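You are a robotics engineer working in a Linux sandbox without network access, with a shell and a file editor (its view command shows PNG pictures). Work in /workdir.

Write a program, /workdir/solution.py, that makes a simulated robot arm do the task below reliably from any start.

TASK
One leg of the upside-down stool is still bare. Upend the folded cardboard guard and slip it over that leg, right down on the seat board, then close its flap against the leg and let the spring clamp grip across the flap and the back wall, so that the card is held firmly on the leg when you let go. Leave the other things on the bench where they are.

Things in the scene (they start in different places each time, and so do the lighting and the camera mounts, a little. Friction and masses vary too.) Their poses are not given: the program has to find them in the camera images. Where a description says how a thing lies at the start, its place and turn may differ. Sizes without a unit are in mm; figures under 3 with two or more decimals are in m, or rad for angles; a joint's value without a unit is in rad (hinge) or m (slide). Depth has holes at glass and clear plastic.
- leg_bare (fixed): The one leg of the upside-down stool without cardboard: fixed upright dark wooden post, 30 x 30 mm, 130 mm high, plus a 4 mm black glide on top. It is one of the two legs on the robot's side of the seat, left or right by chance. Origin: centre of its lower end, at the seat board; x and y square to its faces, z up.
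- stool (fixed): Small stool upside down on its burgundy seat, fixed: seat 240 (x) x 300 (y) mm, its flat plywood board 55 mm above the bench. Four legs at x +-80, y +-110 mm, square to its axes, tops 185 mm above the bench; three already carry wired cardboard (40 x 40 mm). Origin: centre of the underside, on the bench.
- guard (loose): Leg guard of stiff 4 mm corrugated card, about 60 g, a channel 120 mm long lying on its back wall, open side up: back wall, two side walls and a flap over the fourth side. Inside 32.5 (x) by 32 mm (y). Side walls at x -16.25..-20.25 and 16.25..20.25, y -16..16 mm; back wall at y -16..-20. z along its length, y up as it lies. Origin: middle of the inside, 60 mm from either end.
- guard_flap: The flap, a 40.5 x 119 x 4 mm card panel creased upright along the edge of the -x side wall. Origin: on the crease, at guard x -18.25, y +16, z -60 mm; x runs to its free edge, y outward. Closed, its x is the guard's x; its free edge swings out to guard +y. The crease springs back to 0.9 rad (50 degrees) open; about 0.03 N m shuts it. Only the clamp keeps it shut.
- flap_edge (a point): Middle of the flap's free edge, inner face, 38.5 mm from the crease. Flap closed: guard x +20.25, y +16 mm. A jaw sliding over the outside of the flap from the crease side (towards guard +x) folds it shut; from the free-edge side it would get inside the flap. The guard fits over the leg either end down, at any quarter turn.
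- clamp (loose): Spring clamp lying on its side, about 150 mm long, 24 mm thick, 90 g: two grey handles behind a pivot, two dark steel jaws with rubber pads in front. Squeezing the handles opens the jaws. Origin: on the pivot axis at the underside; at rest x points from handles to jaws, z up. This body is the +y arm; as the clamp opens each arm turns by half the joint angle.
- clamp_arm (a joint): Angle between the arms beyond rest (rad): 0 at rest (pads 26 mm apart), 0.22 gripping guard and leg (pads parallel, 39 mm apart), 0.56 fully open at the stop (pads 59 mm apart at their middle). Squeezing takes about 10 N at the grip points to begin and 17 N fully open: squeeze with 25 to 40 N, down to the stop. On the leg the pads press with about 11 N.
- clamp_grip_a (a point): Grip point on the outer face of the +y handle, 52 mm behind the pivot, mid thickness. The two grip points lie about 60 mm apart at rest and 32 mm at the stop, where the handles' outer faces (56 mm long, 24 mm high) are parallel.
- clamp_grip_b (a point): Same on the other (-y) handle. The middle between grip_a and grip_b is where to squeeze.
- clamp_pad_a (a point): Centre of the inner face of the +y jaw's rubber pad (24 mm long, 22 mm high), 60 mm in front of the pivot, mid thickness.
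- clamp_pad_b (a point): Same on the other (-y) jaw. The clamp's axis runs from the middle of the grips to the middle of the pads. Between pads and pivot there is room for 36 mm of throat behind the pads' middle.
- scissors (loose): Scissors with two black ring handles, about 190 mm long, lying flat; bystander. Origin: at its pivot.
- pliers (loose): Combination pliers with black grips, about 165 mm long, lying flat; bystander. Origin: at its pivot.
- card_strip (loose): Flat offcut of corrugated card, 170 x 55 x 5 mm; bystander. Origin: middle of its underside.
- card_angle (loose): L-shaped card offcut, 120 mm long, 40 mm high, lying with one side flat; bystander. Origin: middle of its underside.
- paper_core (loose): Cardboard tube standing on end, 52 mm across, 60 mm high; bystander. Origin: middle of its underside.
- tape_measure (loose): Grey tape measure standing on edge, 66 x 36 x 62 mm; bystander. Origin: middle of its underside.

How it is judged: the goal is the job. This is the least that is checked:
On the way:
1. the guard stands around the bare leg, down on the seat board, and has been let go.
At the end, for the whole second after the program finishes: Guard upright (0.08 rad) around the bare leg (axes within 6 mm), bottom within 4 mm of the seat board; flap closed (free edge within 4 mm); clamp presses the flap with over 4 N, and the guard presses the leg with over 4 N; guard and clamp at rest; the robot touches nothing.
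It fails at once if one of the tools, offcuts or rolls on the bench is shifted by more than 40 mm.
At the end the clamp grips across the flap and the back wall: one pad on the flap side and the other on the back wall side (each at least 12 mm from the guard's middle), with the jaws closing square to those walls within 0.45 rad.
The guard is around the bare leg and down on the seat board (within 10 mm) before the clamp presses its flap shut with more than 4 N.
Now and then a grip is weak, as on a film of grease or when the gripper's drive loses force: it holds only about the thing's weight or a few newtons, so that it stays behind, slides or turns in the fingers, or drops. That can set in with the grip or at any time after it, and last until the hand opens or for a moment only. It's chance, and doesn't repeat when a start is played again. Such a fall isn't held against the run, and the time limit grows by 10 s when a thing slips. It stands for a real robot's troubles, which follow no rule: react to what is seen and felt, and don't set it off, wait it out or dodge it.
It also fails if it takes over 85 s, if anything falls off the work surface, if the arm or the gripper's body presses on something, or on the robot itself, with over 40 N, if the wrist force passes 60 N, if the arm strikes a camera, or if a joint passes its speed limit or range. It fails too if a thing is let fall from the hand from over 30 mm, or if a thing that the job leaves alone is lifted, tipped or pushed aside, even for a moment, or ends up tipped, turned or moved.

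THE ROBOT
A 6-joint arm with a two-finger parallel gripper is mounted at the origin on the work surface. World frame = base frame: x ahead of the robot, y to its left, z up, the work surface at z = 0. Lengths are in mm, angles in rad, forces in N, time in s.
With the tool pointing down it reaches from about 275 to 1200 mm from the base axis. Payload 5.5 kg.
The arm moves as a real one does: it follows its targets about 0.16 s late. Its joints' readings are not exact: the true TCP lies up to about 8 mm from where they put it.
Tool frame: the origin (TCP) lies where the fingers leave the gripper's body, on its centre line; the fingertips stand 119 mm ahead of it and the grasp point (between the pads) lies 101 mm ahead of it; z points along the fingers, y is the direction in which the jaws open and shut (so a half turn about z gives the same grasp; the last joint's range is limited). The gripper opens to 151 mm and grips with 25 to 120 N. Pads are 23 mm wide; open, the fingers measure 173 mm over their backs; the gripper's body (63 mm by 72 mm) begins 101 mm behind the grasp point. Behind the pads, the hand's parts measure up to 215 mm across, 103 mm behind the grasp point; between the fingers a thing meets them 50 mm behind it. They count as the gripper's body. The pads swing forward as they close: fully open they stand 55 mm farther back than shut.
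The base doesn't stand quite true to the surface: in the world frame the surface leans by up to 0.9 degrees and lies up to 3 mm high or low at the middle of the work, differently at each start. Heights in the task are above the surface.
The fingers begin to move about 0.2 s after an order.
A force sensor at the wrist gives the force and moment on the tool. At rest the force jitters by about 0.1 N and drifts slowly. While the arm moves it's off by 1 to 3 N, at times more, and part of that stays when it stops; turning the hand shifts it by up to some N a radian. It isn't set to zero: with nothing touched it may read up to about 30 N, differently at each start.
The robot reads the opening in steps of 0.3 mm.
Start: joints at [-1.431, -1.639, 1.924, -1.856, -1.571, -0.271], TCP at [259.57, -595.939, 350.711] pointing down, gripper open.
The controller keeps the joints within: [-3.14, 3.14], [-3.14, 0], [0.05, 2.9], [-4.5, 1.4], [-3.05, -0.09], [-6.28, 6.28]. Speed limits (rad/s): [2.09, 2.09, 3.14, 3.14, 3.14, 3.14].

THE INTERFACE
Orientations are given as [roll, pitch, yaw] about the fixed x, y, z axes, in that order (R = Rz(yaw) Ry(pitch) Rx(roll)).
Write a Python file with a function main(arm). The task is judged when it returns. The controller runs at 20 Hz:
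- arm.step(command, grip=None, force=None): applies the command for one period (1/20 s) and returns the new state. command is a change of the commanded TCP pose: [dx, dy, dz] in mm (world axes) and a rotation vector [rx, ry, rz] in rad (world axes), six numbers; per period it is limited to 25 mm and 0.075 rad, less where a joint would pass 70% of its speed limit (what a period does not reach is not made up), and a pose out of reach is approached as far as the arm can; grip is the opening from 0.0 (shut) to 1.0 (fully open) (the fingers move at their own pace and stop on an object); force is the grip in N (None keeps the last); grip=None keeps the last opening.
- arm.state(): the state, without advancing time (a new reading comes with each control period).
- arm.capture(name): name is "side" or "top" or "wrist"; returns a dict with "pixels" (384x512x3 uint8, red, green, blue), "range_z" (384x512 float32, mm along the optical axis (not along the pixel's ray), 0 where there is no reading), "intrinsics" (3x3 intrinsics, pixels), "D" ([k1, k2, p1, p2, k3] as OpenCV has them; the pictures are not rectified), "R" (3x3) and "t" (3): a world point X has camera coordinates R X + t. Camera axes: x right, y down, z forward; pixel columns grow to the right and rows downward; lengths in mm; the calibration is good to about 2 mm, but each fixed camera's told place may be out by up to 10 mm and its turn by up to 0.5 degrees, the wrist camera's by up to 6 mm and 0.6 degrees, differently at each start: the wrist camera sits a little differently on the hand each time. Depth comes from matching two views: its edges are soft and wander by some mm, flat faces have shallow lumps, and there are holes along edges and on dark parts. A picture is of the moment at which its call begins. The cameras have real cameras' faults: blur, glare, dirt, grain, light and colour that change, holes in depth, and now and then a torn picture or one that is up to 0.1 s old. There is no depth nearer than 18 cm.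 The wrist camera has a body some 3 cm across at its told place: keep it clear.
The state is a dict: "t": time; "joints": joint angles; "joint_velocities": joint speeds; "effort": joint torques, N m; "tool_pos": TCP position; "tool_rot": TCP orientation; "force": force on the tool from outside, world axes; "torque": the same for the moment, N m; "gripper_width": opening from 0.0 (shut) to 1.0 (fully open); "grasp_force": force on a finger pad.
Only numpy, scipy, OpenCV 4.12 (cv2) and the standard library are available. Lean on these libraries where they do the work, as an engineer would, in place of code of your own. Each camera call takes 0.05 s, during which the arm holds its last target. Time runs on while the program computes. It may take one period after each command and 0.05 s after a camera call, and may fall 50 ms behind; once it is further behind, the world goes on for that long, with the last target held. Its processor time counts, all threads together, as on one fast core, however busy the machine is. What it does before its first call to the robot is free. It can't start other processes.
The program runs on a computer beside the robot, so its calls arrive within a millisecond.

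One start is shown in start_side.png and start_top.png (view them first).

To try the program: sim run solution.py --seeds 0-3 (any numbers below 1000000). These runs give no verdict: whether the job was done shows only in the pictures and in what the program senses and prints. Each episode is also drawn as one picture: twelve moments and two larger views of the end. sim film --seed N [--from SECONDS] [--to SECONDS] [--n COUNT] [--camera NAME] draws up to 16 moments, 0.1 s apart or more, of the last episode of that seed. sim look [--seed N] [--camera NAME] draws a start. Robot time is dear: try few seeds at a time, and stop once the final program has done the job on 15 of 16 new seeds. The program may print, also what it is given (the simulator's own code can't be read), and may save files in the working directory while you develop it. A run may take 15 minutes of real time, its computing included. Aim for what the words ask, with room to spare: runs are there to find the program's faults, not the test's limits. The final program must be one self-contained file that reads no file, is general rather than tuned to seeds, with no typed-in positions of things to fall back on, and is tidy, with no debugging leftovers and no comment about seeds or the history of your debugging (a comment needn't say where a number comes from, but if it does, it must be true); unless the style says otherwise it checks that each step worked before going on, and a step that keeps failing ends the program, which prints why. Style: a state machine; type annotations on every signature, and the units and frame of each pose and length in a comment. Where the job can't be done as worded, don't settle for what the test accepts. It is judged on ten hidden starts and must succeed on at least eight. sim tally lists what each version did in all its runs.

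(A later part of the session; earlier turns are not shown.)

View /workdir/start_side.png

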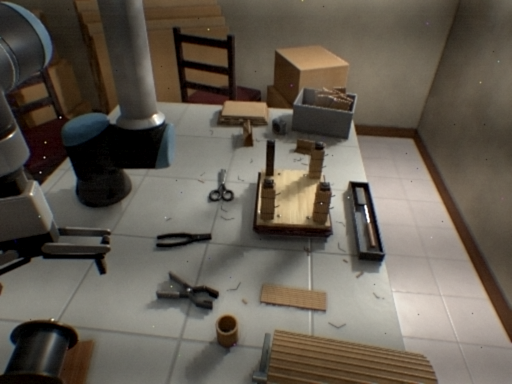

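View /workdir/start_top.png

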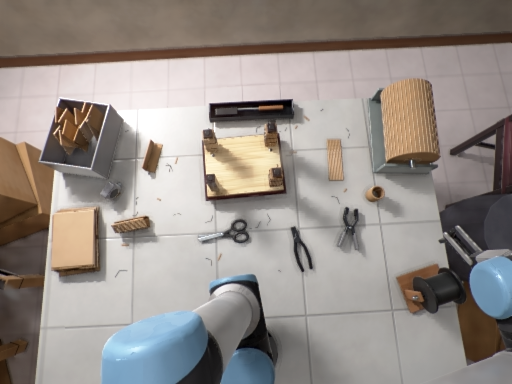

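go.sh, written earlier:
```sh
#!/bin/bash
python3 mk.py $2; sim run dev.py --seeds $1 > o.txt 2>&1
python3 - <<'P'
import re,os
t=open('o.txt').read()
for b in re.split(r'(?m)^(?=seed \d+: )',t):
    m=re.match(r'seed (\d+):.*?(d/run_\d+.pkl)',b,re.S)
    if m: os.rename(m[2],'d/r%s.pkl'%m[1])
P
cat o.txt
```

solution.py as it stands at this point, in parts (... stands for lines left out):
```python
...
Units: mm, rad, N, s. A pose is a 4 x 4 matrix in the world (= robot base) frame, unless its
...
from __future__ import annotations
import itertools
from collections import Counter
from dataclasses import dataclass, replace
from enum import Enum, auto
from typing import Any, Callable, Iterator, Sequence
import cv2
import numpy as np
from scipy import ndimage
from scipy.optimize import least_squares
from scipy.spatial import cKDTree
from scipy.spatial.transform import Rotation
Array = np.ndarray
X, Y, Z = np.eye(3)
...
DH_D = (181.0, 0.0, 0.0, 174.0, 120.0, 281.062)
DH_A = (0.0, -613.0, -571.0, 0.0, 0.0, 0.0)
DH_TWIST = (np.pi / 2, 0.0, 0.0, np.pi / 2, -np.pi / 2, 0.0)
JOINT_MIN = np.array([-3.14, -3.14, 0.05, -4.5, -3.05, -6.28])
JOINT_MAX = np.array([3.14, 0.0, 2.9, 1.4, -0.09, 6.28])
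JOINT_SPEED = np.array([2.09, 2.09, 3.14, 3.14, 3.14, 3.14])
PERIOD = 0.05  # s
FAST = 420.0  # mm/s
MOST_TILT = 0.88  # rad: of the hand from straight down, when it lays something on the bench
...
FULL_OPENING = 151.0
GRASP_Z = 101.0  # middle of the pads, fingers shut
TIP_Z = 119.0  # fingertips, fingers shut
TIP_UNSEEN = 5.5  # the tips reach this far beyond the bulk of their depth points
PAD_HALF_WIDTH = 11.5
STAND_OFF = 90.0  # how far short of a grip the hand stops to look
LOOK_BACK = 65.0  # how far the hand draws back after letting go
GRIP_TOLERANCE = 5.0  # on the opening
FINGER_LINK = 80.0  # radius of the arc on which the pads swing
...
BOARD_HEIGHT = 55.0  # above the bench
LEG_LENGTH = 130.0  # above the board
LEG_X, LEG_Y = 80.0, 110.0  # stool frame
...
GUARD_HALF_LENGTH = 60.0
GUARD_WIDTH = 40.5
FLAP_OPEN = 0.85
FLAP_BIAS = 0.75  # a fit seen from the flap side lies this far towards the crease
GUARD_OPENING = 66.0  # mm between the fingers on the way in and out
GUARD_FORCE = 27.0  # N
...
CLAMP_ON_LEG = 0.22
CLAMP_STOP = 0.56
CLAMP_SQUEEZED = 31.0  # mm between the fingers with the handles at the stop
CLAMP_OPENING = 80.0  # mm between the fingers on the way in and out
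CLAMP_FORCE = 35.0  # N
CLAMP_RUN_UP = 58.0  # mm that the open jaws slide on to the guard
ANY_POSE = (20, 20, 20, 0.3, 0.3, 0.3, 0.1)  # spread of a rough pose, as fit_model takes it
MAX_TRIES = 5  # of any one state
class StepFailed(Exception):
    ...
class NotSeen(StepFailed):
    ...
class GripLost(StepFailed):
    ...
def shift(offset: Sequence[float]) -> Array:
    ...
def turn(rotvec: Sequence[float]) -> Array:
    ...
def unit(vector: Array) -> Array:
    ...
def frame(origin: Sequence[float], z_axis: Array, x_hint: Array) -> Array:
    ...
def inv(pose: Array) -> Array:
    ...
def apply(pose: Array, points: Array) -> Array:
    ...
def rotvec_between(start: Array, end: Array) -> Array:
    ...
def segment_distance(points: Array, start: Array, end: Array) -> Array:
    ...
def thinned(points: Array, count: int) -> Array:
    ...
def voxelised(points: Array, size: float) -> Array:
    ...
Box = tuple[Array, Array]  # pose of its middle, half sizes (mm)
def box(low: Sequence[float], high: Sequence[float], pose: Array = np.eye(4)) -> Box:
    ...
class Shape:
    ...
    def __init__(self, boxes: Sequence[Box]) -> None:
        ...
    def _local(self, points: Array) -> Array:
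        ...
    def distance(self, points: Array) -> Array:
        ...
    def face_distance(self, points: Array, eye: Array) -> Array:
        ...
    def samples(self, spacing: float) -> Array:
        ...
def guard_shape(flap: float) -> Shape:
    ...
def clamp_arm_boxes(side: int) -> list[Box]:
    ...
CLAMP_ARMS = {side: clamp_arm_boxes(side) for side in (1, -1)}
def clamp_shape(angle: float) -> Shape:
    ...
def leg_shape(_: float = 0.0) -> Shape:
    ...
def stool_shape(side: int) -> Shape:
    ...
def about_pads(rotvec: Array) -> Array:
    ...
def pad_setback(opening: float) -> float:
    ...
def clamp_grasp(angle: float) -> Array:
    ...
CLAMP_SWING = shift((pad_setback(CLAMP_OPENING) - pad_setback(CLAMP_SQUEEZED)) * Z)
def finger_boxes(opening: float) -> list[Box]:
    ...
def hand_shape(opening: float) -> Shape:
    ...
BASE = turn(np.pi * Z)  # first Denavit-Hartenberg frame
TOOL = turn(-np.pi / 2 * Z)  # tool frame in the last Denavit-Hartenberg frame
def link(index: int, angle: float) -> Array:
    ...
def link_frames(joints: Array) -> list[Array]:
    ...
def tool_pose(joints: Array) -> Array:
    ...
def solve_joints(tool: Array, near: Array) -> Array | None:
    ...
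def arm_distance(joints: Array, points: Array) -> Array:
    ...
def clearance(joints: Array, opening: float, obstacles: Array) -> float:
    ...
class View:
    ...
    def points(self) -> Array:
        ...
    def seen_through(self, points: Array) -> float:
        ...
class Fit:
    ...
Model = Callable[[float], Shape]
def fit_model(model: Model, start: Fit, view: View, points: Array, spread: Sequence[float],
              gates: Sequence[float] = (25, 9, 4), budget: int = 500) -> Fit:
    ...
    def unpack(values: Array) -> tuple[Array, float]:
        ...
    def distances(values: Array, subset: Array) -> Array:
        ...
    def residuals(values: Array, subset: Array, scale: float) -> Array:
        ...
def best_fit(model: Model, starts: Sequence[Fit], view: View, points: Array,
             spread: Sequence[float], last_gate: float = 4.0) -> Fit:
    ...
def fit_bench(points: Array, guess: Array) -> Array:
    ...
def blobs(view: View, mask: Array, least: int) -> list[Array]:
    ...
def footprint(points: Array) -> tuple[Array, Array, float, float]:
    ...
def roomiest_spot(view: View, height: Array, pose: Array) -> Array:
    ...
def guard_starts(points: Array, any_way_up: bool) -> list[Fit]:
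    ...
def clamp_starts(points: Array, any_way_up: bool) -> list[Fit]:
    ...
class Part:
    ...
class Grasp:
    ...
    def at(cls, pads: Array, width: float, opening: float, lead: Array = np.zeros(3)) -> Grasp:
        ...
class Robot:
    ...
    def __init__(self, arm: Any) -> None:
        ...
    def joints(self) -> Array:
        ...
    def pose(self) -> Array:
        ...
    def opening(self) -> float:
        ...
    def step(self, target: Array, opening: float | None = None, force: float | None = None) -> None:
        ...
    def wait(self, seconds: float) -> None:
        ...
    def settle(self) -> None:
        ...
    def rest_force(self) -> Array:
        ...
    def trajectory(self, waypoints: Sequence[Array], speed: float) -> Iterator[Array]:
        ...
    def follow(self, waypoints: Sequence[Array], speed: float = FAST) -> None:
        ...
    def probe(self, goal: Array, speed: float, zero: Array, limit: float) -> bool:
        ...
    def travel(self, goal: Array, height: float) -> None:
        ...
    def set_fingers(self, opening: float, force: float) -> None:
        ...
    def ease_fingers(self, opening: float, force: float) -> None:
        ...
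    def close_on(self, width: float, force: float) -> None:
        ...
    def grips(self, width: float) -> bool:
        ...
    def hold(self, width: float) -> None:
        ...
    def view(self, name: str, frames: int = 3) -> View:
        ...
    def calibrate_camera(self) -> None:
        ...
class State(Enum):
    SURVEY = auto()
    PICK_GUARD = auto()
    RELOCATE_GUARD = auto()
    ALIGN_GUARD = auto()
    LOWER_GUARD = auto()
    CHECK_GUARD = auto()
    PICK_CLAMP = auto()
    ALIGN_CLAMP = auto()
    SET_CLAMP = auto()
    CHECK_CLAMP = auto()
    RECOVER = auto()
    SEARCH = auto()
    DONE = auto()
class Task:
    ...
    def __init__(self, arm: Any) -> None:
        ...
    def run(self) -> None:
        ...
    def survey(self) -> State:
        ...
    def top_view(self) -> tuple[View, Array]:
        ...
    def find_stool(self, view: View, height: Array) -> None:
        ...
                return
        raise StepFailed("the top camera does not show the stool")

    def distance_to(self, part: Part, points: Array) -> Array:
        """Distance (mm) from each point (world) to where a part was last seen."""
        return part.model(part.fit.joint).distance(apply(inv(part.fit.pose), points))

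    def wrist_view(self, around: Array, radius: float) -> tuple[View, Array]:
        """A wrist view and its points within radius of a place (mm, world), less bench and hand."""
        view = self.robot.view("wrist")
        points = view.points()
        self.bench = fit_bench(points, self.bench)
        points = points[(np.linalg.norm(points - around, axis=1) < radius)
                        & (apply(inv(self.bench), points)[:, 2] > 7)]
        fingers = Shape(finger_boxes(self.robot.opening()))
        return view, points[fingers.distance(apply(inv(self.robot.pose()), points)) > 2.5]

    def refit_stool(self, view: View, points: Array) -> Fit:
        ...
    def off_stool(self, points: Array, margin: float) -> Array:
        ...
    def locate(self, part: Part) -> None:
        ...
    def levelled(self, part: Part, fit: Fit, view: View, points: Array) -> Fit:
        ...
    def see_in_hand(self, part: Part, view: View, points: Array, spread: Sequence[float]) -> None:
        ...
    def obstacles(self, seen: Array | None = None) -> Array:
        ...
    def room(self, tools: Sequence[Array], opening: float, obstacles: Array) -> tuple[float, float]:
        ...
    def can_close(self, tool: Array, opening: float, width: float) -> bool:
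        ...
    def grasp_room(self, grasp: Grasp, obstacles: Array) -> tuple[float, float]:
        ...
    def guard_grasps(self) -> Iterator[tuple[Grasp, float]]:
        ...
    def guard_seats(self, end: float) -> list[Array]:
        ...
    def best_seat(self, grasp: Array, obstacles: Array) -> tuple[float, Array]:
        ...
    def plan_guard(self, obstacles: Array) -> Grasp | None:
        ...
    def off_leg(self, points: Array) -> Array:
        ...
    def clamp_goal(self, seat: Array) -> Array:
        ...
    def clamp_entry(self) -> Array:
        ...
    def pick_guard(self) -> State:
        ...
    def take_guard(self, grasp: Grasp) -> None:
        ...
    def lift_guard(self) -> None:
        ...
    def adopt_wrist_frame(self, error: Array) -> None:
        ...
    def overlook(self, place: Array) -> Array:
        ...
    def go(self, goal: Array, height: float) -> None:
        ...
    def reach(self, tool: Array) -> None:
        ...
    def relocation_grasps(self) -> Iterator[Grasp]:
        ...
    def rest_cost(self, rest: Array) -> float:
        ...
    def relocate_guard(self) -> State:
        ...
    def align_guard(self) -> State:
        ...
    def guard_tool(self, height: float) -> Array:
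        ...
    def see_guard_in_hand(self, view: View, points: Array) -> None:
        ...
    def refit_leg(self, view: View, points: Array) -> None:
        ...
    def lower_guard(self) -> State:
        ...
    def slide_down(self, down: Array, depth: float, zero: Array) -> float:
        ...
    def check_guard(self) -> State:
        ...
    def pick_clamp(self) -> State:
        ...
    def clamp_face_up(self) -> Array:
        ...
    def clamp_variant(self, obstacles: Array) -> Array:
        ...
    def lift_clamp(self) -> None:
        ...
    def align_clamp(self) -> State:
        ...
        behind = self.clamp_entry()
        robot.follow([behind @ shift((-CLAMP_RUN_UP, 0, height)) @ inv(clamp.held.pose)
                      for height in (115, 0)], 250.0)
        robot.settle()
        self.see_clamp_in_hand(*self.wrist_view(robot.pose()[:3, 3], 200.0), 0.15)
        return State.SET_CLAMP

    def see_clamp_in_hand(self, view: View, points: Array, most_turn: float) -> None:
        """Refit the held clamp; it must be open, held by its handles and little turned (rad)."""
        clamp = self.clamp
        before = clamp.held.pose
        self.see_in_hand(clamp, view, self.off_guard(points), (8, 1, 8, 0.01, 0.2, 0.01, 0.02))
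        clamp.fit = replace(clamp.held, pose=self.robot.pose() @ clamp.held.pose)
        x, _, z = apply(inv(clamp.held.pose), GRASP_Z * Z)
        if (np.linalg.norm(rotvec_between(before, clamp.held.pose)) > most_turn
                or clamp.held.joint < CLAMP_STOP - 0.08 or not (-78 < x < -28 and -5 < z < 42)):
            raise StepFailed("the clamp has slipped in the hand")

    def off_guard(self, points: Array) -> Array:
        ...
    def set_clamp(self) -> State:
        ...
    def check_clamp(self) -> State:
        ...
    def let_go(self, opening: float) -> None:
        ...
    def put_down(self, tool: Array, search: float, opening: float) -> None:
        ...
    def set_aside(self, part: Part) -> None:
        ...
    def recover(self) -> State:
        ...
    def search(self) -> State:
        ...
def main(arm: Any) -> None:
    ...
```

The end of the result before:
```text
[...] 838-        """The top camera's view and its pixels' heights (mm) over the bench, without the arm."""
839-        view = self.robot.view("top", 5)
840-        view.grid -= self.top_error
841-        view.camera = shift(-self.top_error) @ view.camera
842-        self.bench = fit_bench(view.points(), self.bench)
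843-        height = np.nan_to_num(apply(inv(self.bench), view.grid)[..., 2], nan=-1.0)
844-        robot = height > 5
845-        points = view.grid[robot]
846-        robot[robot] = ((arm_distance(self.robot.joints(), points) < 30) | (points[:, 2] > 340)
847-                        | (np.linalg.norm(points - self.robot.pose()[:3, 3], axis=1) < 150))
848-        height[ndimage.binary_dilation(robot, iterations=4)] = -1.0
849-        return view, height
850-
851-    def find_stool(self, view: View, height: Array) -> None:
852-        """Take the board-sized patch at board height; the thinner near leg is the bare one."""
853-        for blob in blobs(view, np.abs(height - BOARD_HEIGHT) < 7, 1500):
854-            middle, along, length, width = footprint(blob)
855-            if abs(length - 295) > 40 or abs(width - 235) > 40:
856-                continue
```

```bash
cd /workdir && cp solution.py v26.py && sed -n 560,690p solution.py; grep -n "def wrist_view" -A16 solution.py; grep -n "def see_clamp_in_hand" -A22 solution.py; grep -n "lift_clamp\|picked_at" solution.py; cat go.sh dev.py tr.py; sed -n 1438,1500p solution.py
```

```text

class Robot:
    """Motion, gripper and cameras."""

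    def __init__(self, arm: Any) -> None:
        self.arm = arm
        self.state = arm.state()
        self.home = np.array(self.state["joints"])
        self.target = self.pose()  # commanded tool pose
        self.holding: float | None = None  # opening (mm) that the grip has to keep
        self.camera_error = np.zeros(3)  # mm, tool frame: told minus true wrist camera place
        self.rays: dict[str, Array] = {}  # each camera's pixel rays (camera frame, z = 1)

    def joints(self) -> Array:
        """Measured joint angles (rad)."""
        return np.array(self.state["joints"])

    def pose(self) -> Array:
        """Measured tool pose."""
        return tool_pose(self.joints())

    def opening(self) -> float:
        """Distance (mm) between the pads."""
        return float(self.state["gripper_width"]) * FULL_OPENING

    def step(self, target: Array, opening: float | None = None, force: float | None = None) -> None:
        """Command a tool pose, and perhaps an opening (mm) and grip (N), for one period."""
        change = np.append(target[:3, 3] - self.target[:3, 3], rotvec_between(self.target, target))
        grip = None if opening is None else opening / FULL_OPENING
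        self.state = self.arm.step(change, grip=grip, force=force)
        self.target = target
        if self.holding is not None and not self.grips(self.holding):
            self.holding = None
            raise GripLost(f"the grip gave way (opening {self.opening():.0f} mm)")

    def wait(self, seconds: float) -> None:
        for _ in range(round(seconds / PERIOD)):
            self.step(self.target)

    def settle(self) -> None:
        """Wait until the arm stands still, and make up for any motion that was cut short."""
        goal = self.target
        for _ in range(2):
            for count in range(20):
                self.step(self.target)
                if count > 1 and np.abs(self.state["joint_velocities"]).max() < 0.006:
                    break
            if np.linalg.norm(self.pose()[:3, 3] - goal[:3, 3]) < 2.0:
                return
            self.target = self.pose()
            self.follow([goal], 100.0)

    def rest_force(self) -> Array:
        """Force reading (N, world axes) of the resting arm, averaged over a few periods."""
        readings = []
        for _ in range(3):
            self.step(self.target)
            readings.append(self.state["force"])
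        return np.mean(readings, 0)

    def trajectory(self, waypoints: Sequence[Array], speed: float) -> Iterator[Array]:
        """Tool poses, one per period, through the waypoints at a speed (mm/s), smoothed."""
        poses, times, joints = [self.target, *waypoints], [0.0], self.joints()
        for start, end in itertools.pairwise(poses):
            before, joints = joints, solve_joints(end, joints)
            if joints is None:
                raise StepFailed("a pose on the way is out of reach")
            seconds = max(np.linalg.norm(end[:3, 3] - start[:3, 3]) / speed,
                          np.linalg.norm(rotvec_between(start, end)) / 1.35,
                          np.max(np.abs(joints - before) / JOINT_SPEED) / 0.6)
            times.append(times[-1] + seconds + 1e-6)
        quats = Rotation.from_matrix([pose[:3, :3] for pose in poses]).as_quat()
        quats[1:] *= np.cumprod(np.sign(np.sum(quats[1:] * quats[:-1], 1)))[:, None]
        table = np.hstack([[pose[:3, 3] for pose in poses], quats])
        ramp = 3 if speed > 160 else 1  # periods of smoothing to either side
        clock = np.arange(1 - ramp, np.ceil(times[-1] / PERIOD) + ramp + 1) * PERIOD
        rows = np.column_stack([np.interp(clock, times, column) for column in table.T])
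        for row in ndimage.uniform_filter1d(rows, 2 * ramp + 1, axis=0, mode="nearest"):
            yield shift(row[:3]) @ turn(Rotation.from_quat(row[3:]).as_rotvec())

    def follow(self, waypoints: Sequence[Array], speed: float = FAST) -> None:
        """Move through tool poses at a speed (mm/s)."""
        for pose in self.trajectory(waypoints, speed):
            self.step(pose)

    def probe(self, goal: Array, speed: float, zero: Array, limit: float) -> bool:
        """Move straight to goal; stop and return True if the force leaves zero by limit (N)."""
        for pose in itertools.chain(self.trajectory([goal], speed), [goal] * 3):
            self.step(pose)
            if np.linalg.norm(self.state["force"] - zero) > limit:
                self.step(self.pose())
                return True
        return False

    def travel(self, goal: Array, height: float) -> None:
        """Go to a tool pose in an arc round the base, with the pads at least height (mm) up."""
        first = self.joints()
        last = solve_joints(goal, first)
        if last is None:
            raise StepFailed("the goal is out of reach")
        ends = [apply(pose, GRASP_Z * Z) for pose in (self.target, goal)]
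        polar = np.array([(np.hypot(x, y), np.arctan2(y, x), max(z, height)) for x, y, z in ends])
        waypoints = []
        for share in np.linspace(0, 1, 13):
            radius, bearing, level = polar[0] + share * (polar[1] - polar[0])
            pose = tool_pose(first + share * (last - first))
            pose[:3, 3] = radius * np.cos(bearing), radius * np.sin(bearing), level
            waypoints.append(pose @ shift(-GRASP_Z * Z))
        self.follow([*waypoints, goal])
        self.settle()

    def set_fingers(self, opening: float, force: float) -> None:
        """Move the fingers to an opening (mm), or until they stop on something, with force (N)."""
        self.holding = None
        widths = []
        while len(widths) < 6 or (np.ptp(widths[-3:]) > 0.4 and len(widths) < 40):
            self.step(self.target, opening, force)
            widths.append(self.opening())

    def ease_fingers(self, opening: float, force: float) -> None:
        """Move the fingers slowly to an opening (mm) while the arm makes up for the pads' swing."""
        self.holding = None
        start, first = self.target, self.opening()
        for width in np.linspace(first, opening, int(abs(opening - first) / 4) + 2)[1:]:
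            reached = max(width, self.opening() - 22)  # in case the fingers stop early
            self.step(start @ shift((pad_setback(reached) - pad_setback(first)) * Z), width, force)

    def close_on(self, width: float, force: float) -> None:
        """Grip something width (mm) across with force (N), and check that it is held."""
        self.ease_fingers(width, force)
        self.set_fingers(0.0, force)
876:    def wrist_view(self, around: Array, radius: float) -> tuple[View, Array]:
877-        """A wrist view and its points within radius of a place (mm, world), less bench and hand."""
878-        view = self.robot.view("wrist")
879-        points = view.points()
880-        self.bench = fit_bench(points, self.bench)
881-        points = points[(np.linalg.norm(points - around, axis=1) < radius)
882-                        & (apply(inv(self.bench), points)[:, 2] > 7)]
883-        fingers = Shape(finger_boxes(self.robot.opening()))
884-        return view, points[fingers.distance(apply(inv(self.robot.pose()), points)) > 2.5]
885-
886-    def refit_stool(self, view: View, points: Array) -> Fit:
887-        """Update the leg's pose from wrist points (mm, world), if they show enough of the stool."""
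888-        board = points[apply(inv(self.leg), points)[:, 2] > -15]
889-        fit = fit_model(lambda _: self.stool, Fit(self.leg), view, board,
890-                        (15, 15, 15, 0.02, 0.02, 0.02, 0), (25, 9, 3), 1200)
891-        if fit.quality > 0.5 and fit.support > 2000:
892-            self.leg = fit.pose
1364:    def see_clamp_in_hand(self, view: View, points: Array, most_turn: float) -> None:
1365-        """Refit the held clamp; it must be open, held by its handles and little turned (rad)."""
1366-        clamp = self.clamp
1367-        before = clamp.held.pose
1368-        self.see_in_hand(clamp, view, self.off_guard(points), (8, 1, 8, 0.01, 0.2, 0.01, 0.02))
1369-        clamp.fit = replace(clamp.held, pose=self.robot.pose() @ clamp.held.pose)
1370-        x, _, z = apply(inv(clamp.held.pose), GRASP_Z * Z)
1371-        if (np.linalg.norm(rotvec_between(before, clamp.held.pose)) > most_turn
1372-                or clamp.held.joint < CLAMP_STOP - 0.08 or not (-78 < x < -28 and -5 < z < 42)):
1373-            raise StepFailed("the clamp has slipped in the hand")
1374-
1375-    def off_guard(self, points: Array) -> Array:
1376-        """The points (mm, world) that lie neither on the stool nor on the seated guard."""
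1377-        local = apply(inv(self.leg @ self.seat), points)
1378-        return self.off_stool(points[guard_shape(0.0).distance(local) > 2], 5.0)
1379-
1380-    def set_clamp(self) -> State:
1381-        """Slide the jaws over flap and back wall, let them close and take the hand away."""
1382-        robot = self.robot
1383-        zero = robot.rest_force()
1384-        for pose in (self.clamp_entry() @ shift(-15 * X), self.clamp_goal(self.seat)):
1385-            if robot.probe(pose @ inv(self.clamp.held.pose), 45.0, zero, 12.0):
1386-                raise StepFailed("the clamp's jaws catch on the guard")
782:        self.picked_at = np.eye(4)  # tool pose of the latest grip
1074:        guard.held, self.picked_at = Fit(inv(grasp.tool), FLAP_OPEN), robot.target
1316:        self.picked_at = robot.target
1318:        self.lift_clamp()
1339:    def lift_clamp(self) -> None:
1442:        rise = robot.pose()[:3, 3] - self.picked_at[:3, 3]
1444:            self.put_down(self.picked_at, max(rise[2], 0.0), opening)
1479:        lift = self.lift_guard if part is self.guard else self.lift_clamp
1494:        left_behind = np.linalg.norm((robot.pose() - self.picked_at)[:3, 3]) < 130
#!/bin/bash
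python3 mk.py $2; sim run dev.py --seeds $1 > o.txt 2>&1
python3 - <<'P'
import re,os
t=open('o.txt').read()
for b in re.split(r'(?m)^(?=seed \d+: )',t):
    m=re.match(r'seed (\d+):.*?(d/run_\d+.pkl)',b,re.S)
    if m: os.rename(m[2],'d/r%s.pkl'%m[1])
P
cat o.txt
"""Slip the cardboard guard over the stool's bare leg and fix it with the spring clamp.

The top camera gives rough poses, the wrist camera exact ones: models made of boxes are
fitted to the depth pictures. The guard is gripped at a slant, so that a quarter turn of the
hand stands it up, and is lowered over the leg under force control. The clamp is squeezed
open and slid on from the crease side, so that its jaw folds the flap.

Units: mm, rad, N, s. A pose is a 4 x 4 matrix in the world (= robot base) frame, unless its
comment names another frame; in `a @ shift(...)` the offset is in the frame of a, and in
`shift(...) @ a` in the frame that a is given in. The tool, guard, clamp and leg frames are
those of the task. Heights for travel are those of the pads over the world's z = 0.
"""
from __future__ import annotations

import itertools
from collections import Counter
from dataclasses import dataclass, replace
from enum import Enum, auto
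from typing import Any, Callable, Iterator, Sequence

import cv2
import numpy as np
from scipy import ndimage
from scipy.optimize import least_squares
from scipy.spatial import cKDTree
from scipy.spatial.transform import Rotation

Array = np.ndarray
X, Y, Z = np.eye(3)

# Arm: Denavit-Hartenberg lengths (mm) and twists (rad), joint ranges (rad), speeds (rad/s).
DH_D = (181.0, 0.0, 0.0, 174.0, 120.0, 281.062)
DH_A = (0.0, -613.0, -571.0, 0.0, 0.0, 0.0)
DH_TWIST = (np.pi / 2, 0.0, 0.0, np.pi / 2, -np.pi / 2, 0.0)
JOINT_MIN = np.array([-3.14, -3.14, 0.05, -4.5, -3.05, -6.28])
JOINT_MAX = np.array([3.14, 0.0, 2.9, 1.4, -0.09, 6.28])
JOINT_SPEED = np.array([2.09, 2.09, 3.14, 3.14, 3.14, 3.14])
PERIOD = 0.05  # s
FAST = 420.0  # mm/s
MOST_TILT = 0.88  # rad: of the hand from straight down, when it lays something on the bench

# Hand (mm, tool frame).
FULL_OPENING = 151.0
GRASP_Z = 101.0  # middle of the pads, fingers shut
TIP_Z = 119.0  # fingertips, fingers shut
TIP_UNSEEN = 5.5  # the tips reach this far beyond the bulk of their depth points
PAD_HALF_WIDTH = 11.5
STAND_OFF = 90.0  # how far short of a grip the hand stops to look
LOOK_BACK = 65.0  # how far the hand draws back after letting go
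GRIP_TOLERANCE = 5.0  # on the opening
FINGER_LINK = 80.0  # radius of the arc on which the pads swing

# Stool (mm).
BOARD_HEIGHT = 55.0  # above the bench
LEG_LENGTH = 130.0  # above the board
LEG_X, LEG_Y = 80.0, 110.0  # stool frame

# Guard (mm, guard frame), its flap (rad) and the grip on it.
GUARD_HALF_LENGTH = 60.0
GUARD_WIDTH = 40.5
FLAP_OPEN = 0.85
FLAP_BIAS = 0.75  # a fit seen from the flap side lies this far towards the crease
GUARD_OPENING = 66.0  # mm between the fingers on the way in and out
GUARD_FORCE = 27.0  # N

# Clamp: joint angles (rad) and the grip on it.
CLAMP_ON_LEG = 0.22
CLAMP_STOP = 0.56
CLAMP_SQUEEZED = 31.0  # mm between the fingers with the handles at the stop
CLAMP_OPENING = 80.0  # mm between the fingers on the way in and out
CLAMP_FORCE = 35.0  # N
CLAMP_RUN_UP = 58.0  # mm that the open jaws slide on to the guard

ANY_POSE = (20, 20, 20, 0.3, 0.3, 0.3, 0.1)  # spread of a rough pose, as fit_model takes it
MAX_TRIES = 5  # of any one state


class StepFailed(Exception):
    """A state did not reach its goal."""


class NotSeen(StepFailed):
    """A thing is not where it was expected."""


class GripLost(StepFailed):
    """The finger opening no longer matches the thing that should be in the hand."""


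# ------------------------------------------------------------------------------- geometry

def shift(offset: Sequence[float]) -> Array:
    """Translation by offset (mm)."""
    pose = np.eye(4)
    pose[:3, 3] = offset
    return pose


def turn(rotvec: Sequence[float]) -> Array:
    """Rotation by a rotation vector (rad)."""
    pose = np.eye(4)
    pose[:3, :3] = cv2.Rodrigues(np.array(rotvec, float))[0]
    return pose


def unit(vector: Array) -> Array:
    return vector / np.linalg.norm(vector)


def frame(origin: Sequence[float], z_axis: Array, x_hint: Array) -> Array:
    """Pose at origin (mm) with the given z axis and its x axis as near x_hint as can be."""
    z_axis = unit(z_axis)
    y_axis = unit(np.cross(z_axis, x_hint))
    pose = shift(origin)
    pose[:3, :3] = np.column_stack([np.cross(y_axis, z_axis), y_axis, z_axis])
    return pose


def inv(pose: Array) -> Array:
    return np.linalg.inv(pose)


def apply(pose: Array, points: Array) -> Array:
    """Points (mm) of the pose's own frame, expressed in its parent frame."""
    return points @ pose[:3, :3].T + pose[:3, 3]


def rotvec_between(start: Array, end: Array) -> Array:
    """Rotation vector (rad, parent axes) that turns one pose into the other."""
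    return Rotation.from_matrix(end[:3, :3] @ start[:3, :3].T).as_rotvec()


def segment_distance(points: Array, start: Array, end: Array) -> Array:
    """Distance (mm) from each point to a line segment."""
< truncated lines 325-1541 >
...g
        robot.travel(self.clamp_goal(self.seat) @ beside @ inv(clamp.held.pose), 250.0)
        view, points = self.wrist_view(apply(self.leg, 100 * Z), 330.0)
        self.see_clamp_in_hand(view, points, 0.4)
        if self.refit_stool(view, points[self.distance_to(clamp, points) > 6]).quality < 0.5:
            raise StepFailed("the wrist camera does not show the stool")
        behind = self.clamp_entry()
        robot.follow([behind @ shift((-CLAMP_RUN_UP, 0, height)) @ inv(clamp.held.pose)
                      for height in (115, 0)], 250.0)
        robot.settle()
        self.see_clamp_in_hand(*self.wrist_view(robot.pose()[:3, 3], 200.0), 0.15)
        return State.SET_CLAMP

    def see_clamp_in_hand(self, view: View, points: Array, most_turn: float) -> None:
        """Refit the held clamp; it must be open, held by its handles and little turned (rad)."""
        clamp = self.clamp
        before = clamp.held.pose
        self.see_in_hand(clamp, view, self.off_guard(points), (8, 1, 8, 0.01, 0.2, 0.01, 0.02))
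        clamp.fit = replace(clamp.held, pose=self.robot.pose() @ clamp.held.pose)
        x, _, z = apply(inv(clamp.held.pose), GRASP_Z * Z)
        if (np.linalg.norm(rotvec_between(before, clamp.held.pose)) > most_turn
                or clamp.held.joint < CLAMP_STOP - 0.08 or not (-78 < x < -28 and -5 < z < 42)):
            raise StepFailed("the clamp has slipped in the hand")

    def off_guard(self, points: Array) -> Array:
        """The points (mm, world) that lie neither on the stool nor on the seated guard."""
        local = apply(inv(self.leg @ self.seat), points)
        return self.off_stool(points[guard_shape(0.0).distance(local) > 2], 5.0)

    def set_clamp(self) -> State:
        """Slide the jaws over flap and back wall, let them close and take the hand away."""
        robot = self.robot
        zero = robot.rest_force()
        for pose in (self.clamp_entry() @ shift(-15 * X), self.clamp_goal(self.seat)):
            if robot.probe(pose @ inv(self.clamp.held.pose), 45.0, zero, 12.0):
                raise StepFailed("the clamp's jaws catch on the guard")
        self.let_go(CLAMP_OPENING)
        return State.CHECK_CLAMP

    def check_clamp(self) -> State:
        """See that the clamp sits across the closed flap and the back wall."""
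        goal = self.clamp_goal(self.seat)
        self.robot.follow([goal @ shift((25, 0, 115)) @ clamp_grasp(0.0)], 250.0)
        self.robot.settle()
        view, points = self.wrist_view(apply(self.leg, 60 * Z), 330.0)
        self.refit_stool(view, points)
        fit = fit_model(clamp_shape, Fit(goal, CLAMP_ON_LEG), view, self.off_guard(points),
                        (10, 5, 15, 0.1, 0.2, 0.1, 0.1))
        if fit.quality < 0.55 or fit.support < 400:
            raise NotSeen("the clamp is not on the guard")
        self.clamp.fit = fit
        to_guard = inv(self.leg @ self.seat)
        x, y, z = apply(to_guard @ fit.pose, np.array([60.0, 0.0, 12.0]))  # mm: between the pads
        skew = np.arcsin((to_guard @ fit.pose)[1, 0])  # rad: of the jaws against the walls
        flap_room = Shape([box((-15, 31, -55), (20, 55, 55))])  # guard frame
        flap_open = np.sum(flap_room.distance(apply(to_guard, points)) == 0) > 60
        print(f"Flap {'open' if flap_open else 'shut'}; clamp open by {fit.joint:.2f} rad, askew "
              f"by {skew:.2f} rad, its pads at ({x:.0f}, {y:.0f}, {z:.0f}) mm in the guard.")
        if (flap_open or abs(fit.joint - CLAMP_ON_LEG) > 0.06 or abs(skew) > 0.25
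                or abs(x) > 12 or abs(y) > 6):
            raise StepFailed("the clamp sits badly on the guard")
        return State.DONE

    # ---- after a failure

    def let_go(self, opening: float) -> None:
        """Open the fingers to an opening (mm) and draw the hand back along its axis."""
        robot = self.robot
        if self.part is self.clamp and robot.opening() > 2:
            robot.ease_fingers(min(opening, 62.0), CLAMP_FORCE)
        robot.set_fingers(opening, self.part.force)
        self.part.held = None
        robot.follow([robot.target @ shift(-LOOK_BACK * Z)], 150.0)

    def put_down(self, tool: Array, search: float, opening: float) -> None:
        """Lower the held part to a tool pose, feeling for the bench from search (mm) above."""
        robot = self.robot
        robot.holding = None
        self.go(shift(search * Z) @ tool, 310.0)
        zero = robot.rest_force()
        if search < 10 or not robot.probe(shift(10 * Z) @ tool, 20.0, zero, 6.0):
            robot.probe(tool, 10.0, zero, 6.0)
        self.let_go(opening)

    def set_aside(self, part: Part) -> None:
        """Put a badly held part down, so that it can be gripped afresh.

        It may swing down from the fingers, so the bench is felt for from its full length up.
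        """
        robot = self.robot
        opening = min(max(part.opening, robot.opening() + 18), FULL_OPENING)
        rise = robot.pose()[:3, 3] - self.picked_at[:3, 3]
        if np.linalg.norm(rise) < 100:
            self.put_down(self.picked_at, max(rise[2], 0.0), opening)
            return
        rests = [part.spot]
        if part is self.guard:  # standing on either end, at any quarter turn
            rests = [part.spot @ turn(quarter * np.pi / 2 * Y) @ shift(40 * Y) @ turn(end * X)
                     for quarter in range(4) for end in (np.pi / 2, -np.pi / 2)]
        options = []
        for rest in rests:
            tool = rest @ inv(part.held.pose)
            excess = max(np.arccos(np.clip(-tool[2, 2], -1, 1)) - MOST_TILT, 0.0)
            if excess > 0:
                tool = tool @ about_pads(excess * unit(np.cross(tool[2, :3], Z)))
            gap, seconds = self.room([tool], opening, self.obstacles())
            options.append((seconds + 30 * excess + 50 * (gap < 2), rest, tool))
        _, rest, tool = min(options, key=lambda option: option[0])
        pads_height = apply(inv(self.bench) @ tool, GRASP_Z * Z)[2]
        self.put_down(shift(-3 * Z) @ tool, max(135.0 - pads_height, 25.0), opening)
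        part.fit = Fit(rest, FLAP_OPEN if part is self.guard else 0.0)

    def recover(self) -> State:
        """Free the hand or resume with what it holds, depending on what went wrong."""
        robot, part = self.robot, self.part
        state, failure = self.failure
        pick, align, check = ((State.PICK_GUARD, State.ALIGN_GUARD, State.CHECK_GUARD)
                              if part is self.guard
                              else (State.PICK_CLAMP, State.ALIGN_CLAMP, State.CHECK_CLAMP))
        robot.holding = None
        robot.settle()
        if part.held is None:
            robot.follow([robot.target @ shift(-30 * Z)], 150.0)
            if state is State.SEARCH and part is self.guard and self.lookout is not None:
                return check  # from above, a guard on the leg hardly differs from the leg
            return State.SEARCH if isinstance(failure, NotSeen) else pick
        robot.set_fingers(0.0, part.force)
        at_leg = state in (State.LOWER_GUARD, State.SET_CLAMP)
        lift = self.lift_guard if part is self.guard else self.lift_clamp
        if (robot.grips(part.width) and state is not State.RELOCATE_GUARD
                and (at_leg or isinstance(failure, GripLost))):
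            robot.hold(part.width)
            lift()
            return align
        short = (robot.pose() @ part.held.pose - self.clamp_goal(self.seat))[:3, 3]  # mm, world
        if at_leg and (part is self.guard or np.linalg.norm(short) < 12):
            self.let_go(part.opening)
            return check
        if robot.opening() > 2:
            if at_leg:
                lift()
            self.set_aside(part)
            return pick
        left_behind = np.linalg.norm((robot.pose() - self.picked_at)[:3, 3]) < 130
        self.let_go(part.opening)
        return pick if left_behind else State.SEARCH

    def search(self) -> State:
        """Clear the top camera's view and take what is new on the bench for the lost part."""
        robot, part = self.robot, self.part
        robot.travel(tool_pose(robot.home), 290.0)
        view, height = self.top_view()
        new = height > 14
        points = view.grid[new]
        other = self.clamp if part is self.guard else self.guard
        new[new] = ((cKDTree(self.scenery).query(points)[0] > 13)
                    & (self.distance_to(other, points) > 12))
        largest = max(blobs(view, new, 25), key=len, default=None)
        if largest is None:
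            raise NotSeen(f"the top camera does not show the {part.name}")
        points = view.grid[new]
        points = points[np.linalg.norm(points - largest.mean(0), axis=1) < 100]
        part.fit = best_fit(part.model, part.starts(points, True), view, points, ANY_POSE, 6.0)
        return State.PICK_GUARD if part is self.guard else State.PICK_CLAMP


def main(arm: Any) -> None:
    Task(arm).run()

import pickle,time,sys,traceback
np.set_printoptions(precision=2,suppress=True,linewidth=170)
LOG={'steps':[],'views':[],'fits':[]}
class Proxy:
    def __init__(s,a): s.a=a; s.hook=None
    def state(s): return s.a.state()
    def step(s,c,grip=None,force=None):
        if s.hook: grip,force=s.hook(grip,force)
        r=s.a.step(c,grip=grip,force=force); LOG['steps'].append((r,TASK.robot.target,grip)); return r
    def capture(s,n):
        s.last=s.a.capture(n); return s.last
_view=Robot.view
def view(self,name,frames=3):
    v=_view(self,name,frames); LOG['views'].append(dict(t=self.state['t'],name=name,depth=v.depth.astype(np.float32),camera=v.camera,K=v.intrinsics,D=v.distortion,rgb=self.arm.last['pixels'],tool=self.pose(),w=self.opening())); return v
Robot.view=view
_fit=fit_model
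def fit_model(model,start,view,points,spread,gates=(25,9,4),budget=500):
    f=_fit(model,start,view,points,spread,gates,budget)
    if budget>100:
        d=inv(start.pose)@f.pose
        LOG['fits'].append((len(LOG['views'])-1,model(f.joint).poses,model(f.joint).halves,f.pose))
        if TASK.robot.state['t']>1: print('      fit %-11s d'%model.__name__,d[:3,3],'deg',np.degrees(rotvec_between(np.eye(4),d)),'j %.2f n %d q %.2f'%(f.joint,f.support,f.quality))
    return f
def main(arm):
    global TASK
    TASK=Task(Proxy(arm))
    try:
        setup(TASK); TASK.run()
    finally:
        print('cam',TASK.robot.camera_error,'top',TASK.top_error,'t',TASK.robot.state['t'])
        n='d/run_%d.pkl'%int(time.time()*1000); print(n); pickle.dump(LOG,open(n,'wb'))
def setup(T): pass
def setup(T):
    st={'t0':None,'g':None,'on':False,'n':0}
    f=getattr(T,'lift_clamp')
    def wrapped():
        if st['t0'] is None: st['t0']=T.robot.state['t']+0.1
        return f()
    setattr(T,'lift_clamp',wrapped)
    def hook(grip,force):
        if grip is not None: st['g']=grip
        t=T.robot.state['t']
        if st['t0'] is not None and st['t0']<=t and st['n']<0.6*20 and st['g']<0.4:
            st['n']+=1; st['on']=True; return 75/151,force
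        if st['on']:
            st['on']=False; st['n']=1e9; return st['g'],force
        return grip,force
    T.robot.arm.hook=hook
import sys,pickle,numpy as np
np.set_printoptions(precision=1,suppress=True,linewidth=170)
L=pickle.load(open('d/r%s.pkl'%sys.argv[1],'rb')); a,b=map(float,sys.argv[2:4]); k=int(sys.argv[4]) if len(sys.argv)>4 else 1
S=[x for x in L['steps'] if a<=x[0]['t']<=b]; f0=S[0][0]['force']; m0=S[0][0]['torque']
for s,T,g in S[::k]: print('%.2f'%s['t'],s['tool_pos'],T[:3,3]-s['tool_pos'],'F',s['force']-f0,'M',(s['torque']-m0)*10,'w %.1f gf %.1f'%(s['gripper_width']*151,s['grasp_force']),'' if g is None else round(g*151))
        It may swing down from the fingers, so the bench is felt for from its full length up.
        """
        robot = self.robot
        opening = min(max(part.opening, robot.opening() + 18), FULL_OPENING)
        rise = robot.pose()[:3, 3] - self.picked_at[:3, 3]
        if np.linalg.norm(rise) < 100:
            self.put_down(self.picked_at, max(rise[2], 0.0), opening)
            return
        rests = [part.spot]
        if part is self.guard:  # standing on either end, at any quarter turn
            rests = [part.spot @ turn(quarter * np.pi / 2 * Y) @ shift(40 * Y) @ turn(end * X)
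                     for quarter in range(4) for end in (np.pi / 2, -np.pi / 2)]
        options = []
        for rest in rests:
            tool = rest @ inv(part.held.pose)
            excess = max(np.arccos(np.clip(-tool[2, 2], -1, 1)) - MOST_TILT, 0.0)
            if excess > 0:
                tool = tool @ about_pads(excess * unit(np.cross(tool[2, :3], Z)))
            gap, seconds = self.room([tool], opening, self.obstacles())
            options.append((seconds + 30 * excess + 50 * (gap < 2), rest, tool))
        _, rest, tool = min(options, key=lambda option: option[0])
        pads_height = apply(inv(self.bench) @ tool, GRASP_Z * Z)[2]
        self.put_down(shift(-3 * Z) @ tool, max(135.0 - pads_height, 25.0), opening)
        part.fit = Fit(rest, FLAP_OPEN if part is self.guard else 0.0)

    def recover(self) -> State:
        """Free the hand or resume with what it holds, depending on what went wrong."""
        robot, part = self.robot, self.part
        state, failure = self.failure
        pick, align, check = ((State.PICK_GUARD, State.ALIGN_GUARD, State.CHECK_GUARD)
                              if part is self.guard
                              else (State.PICK_CLAMP, State.ALIGN_CLAMP, State.CHECK_CLAMP))
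        robot.holding = None
        robot.settle()
        if part.held is None:
            robot.follow([robot.target @ shift(-30 * Z)], 150.0)
            if state is State.SEARCH and part is self.guard and self.lookout is not None:
                return check  # from above, a guard on the leg hardly differs from the leg
            return State.SEARCH if isinstance(failure, NotSeen) else pick
        robot.set_fingers(0.0, part.force)
        at_leg = state in (State.LOWER_GUARD, State.SET_CLAMP)
        lift = self.lift_guard if part is self.guard else self.lift_clamp
        if (robot.grips(part.width) and state is not State.RELOCATE_GUARD
                and (at_leg or isinstance(failure, GripLost))):
            robot.hold(part.width)
            lift()
            return align
        short = (robot.pose() @ part.held.pose - self.clamp_goal(self.seat))[:3, 3]  # mm, world
        if at_leg and (part is self.guard or np.linalg.norm(short) < 12):
            self.let_go(part.opening)
            return check
        if robot.opening() > 2:
            if at_leg:
                lift()
            self.set_aside(part)
            return pick
        left_behind = np.linalg.norm((robot.pose() - self.picked_at)[:3, 3]) < 130
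        self.let_go(part.opening)
        return pick if left_behind else State.SEARCH

    def search(self) -> State:
        """Clear the top camera's view and take what is new on the bench for the lost part."""
        robot, part = self.robot, self.part
```

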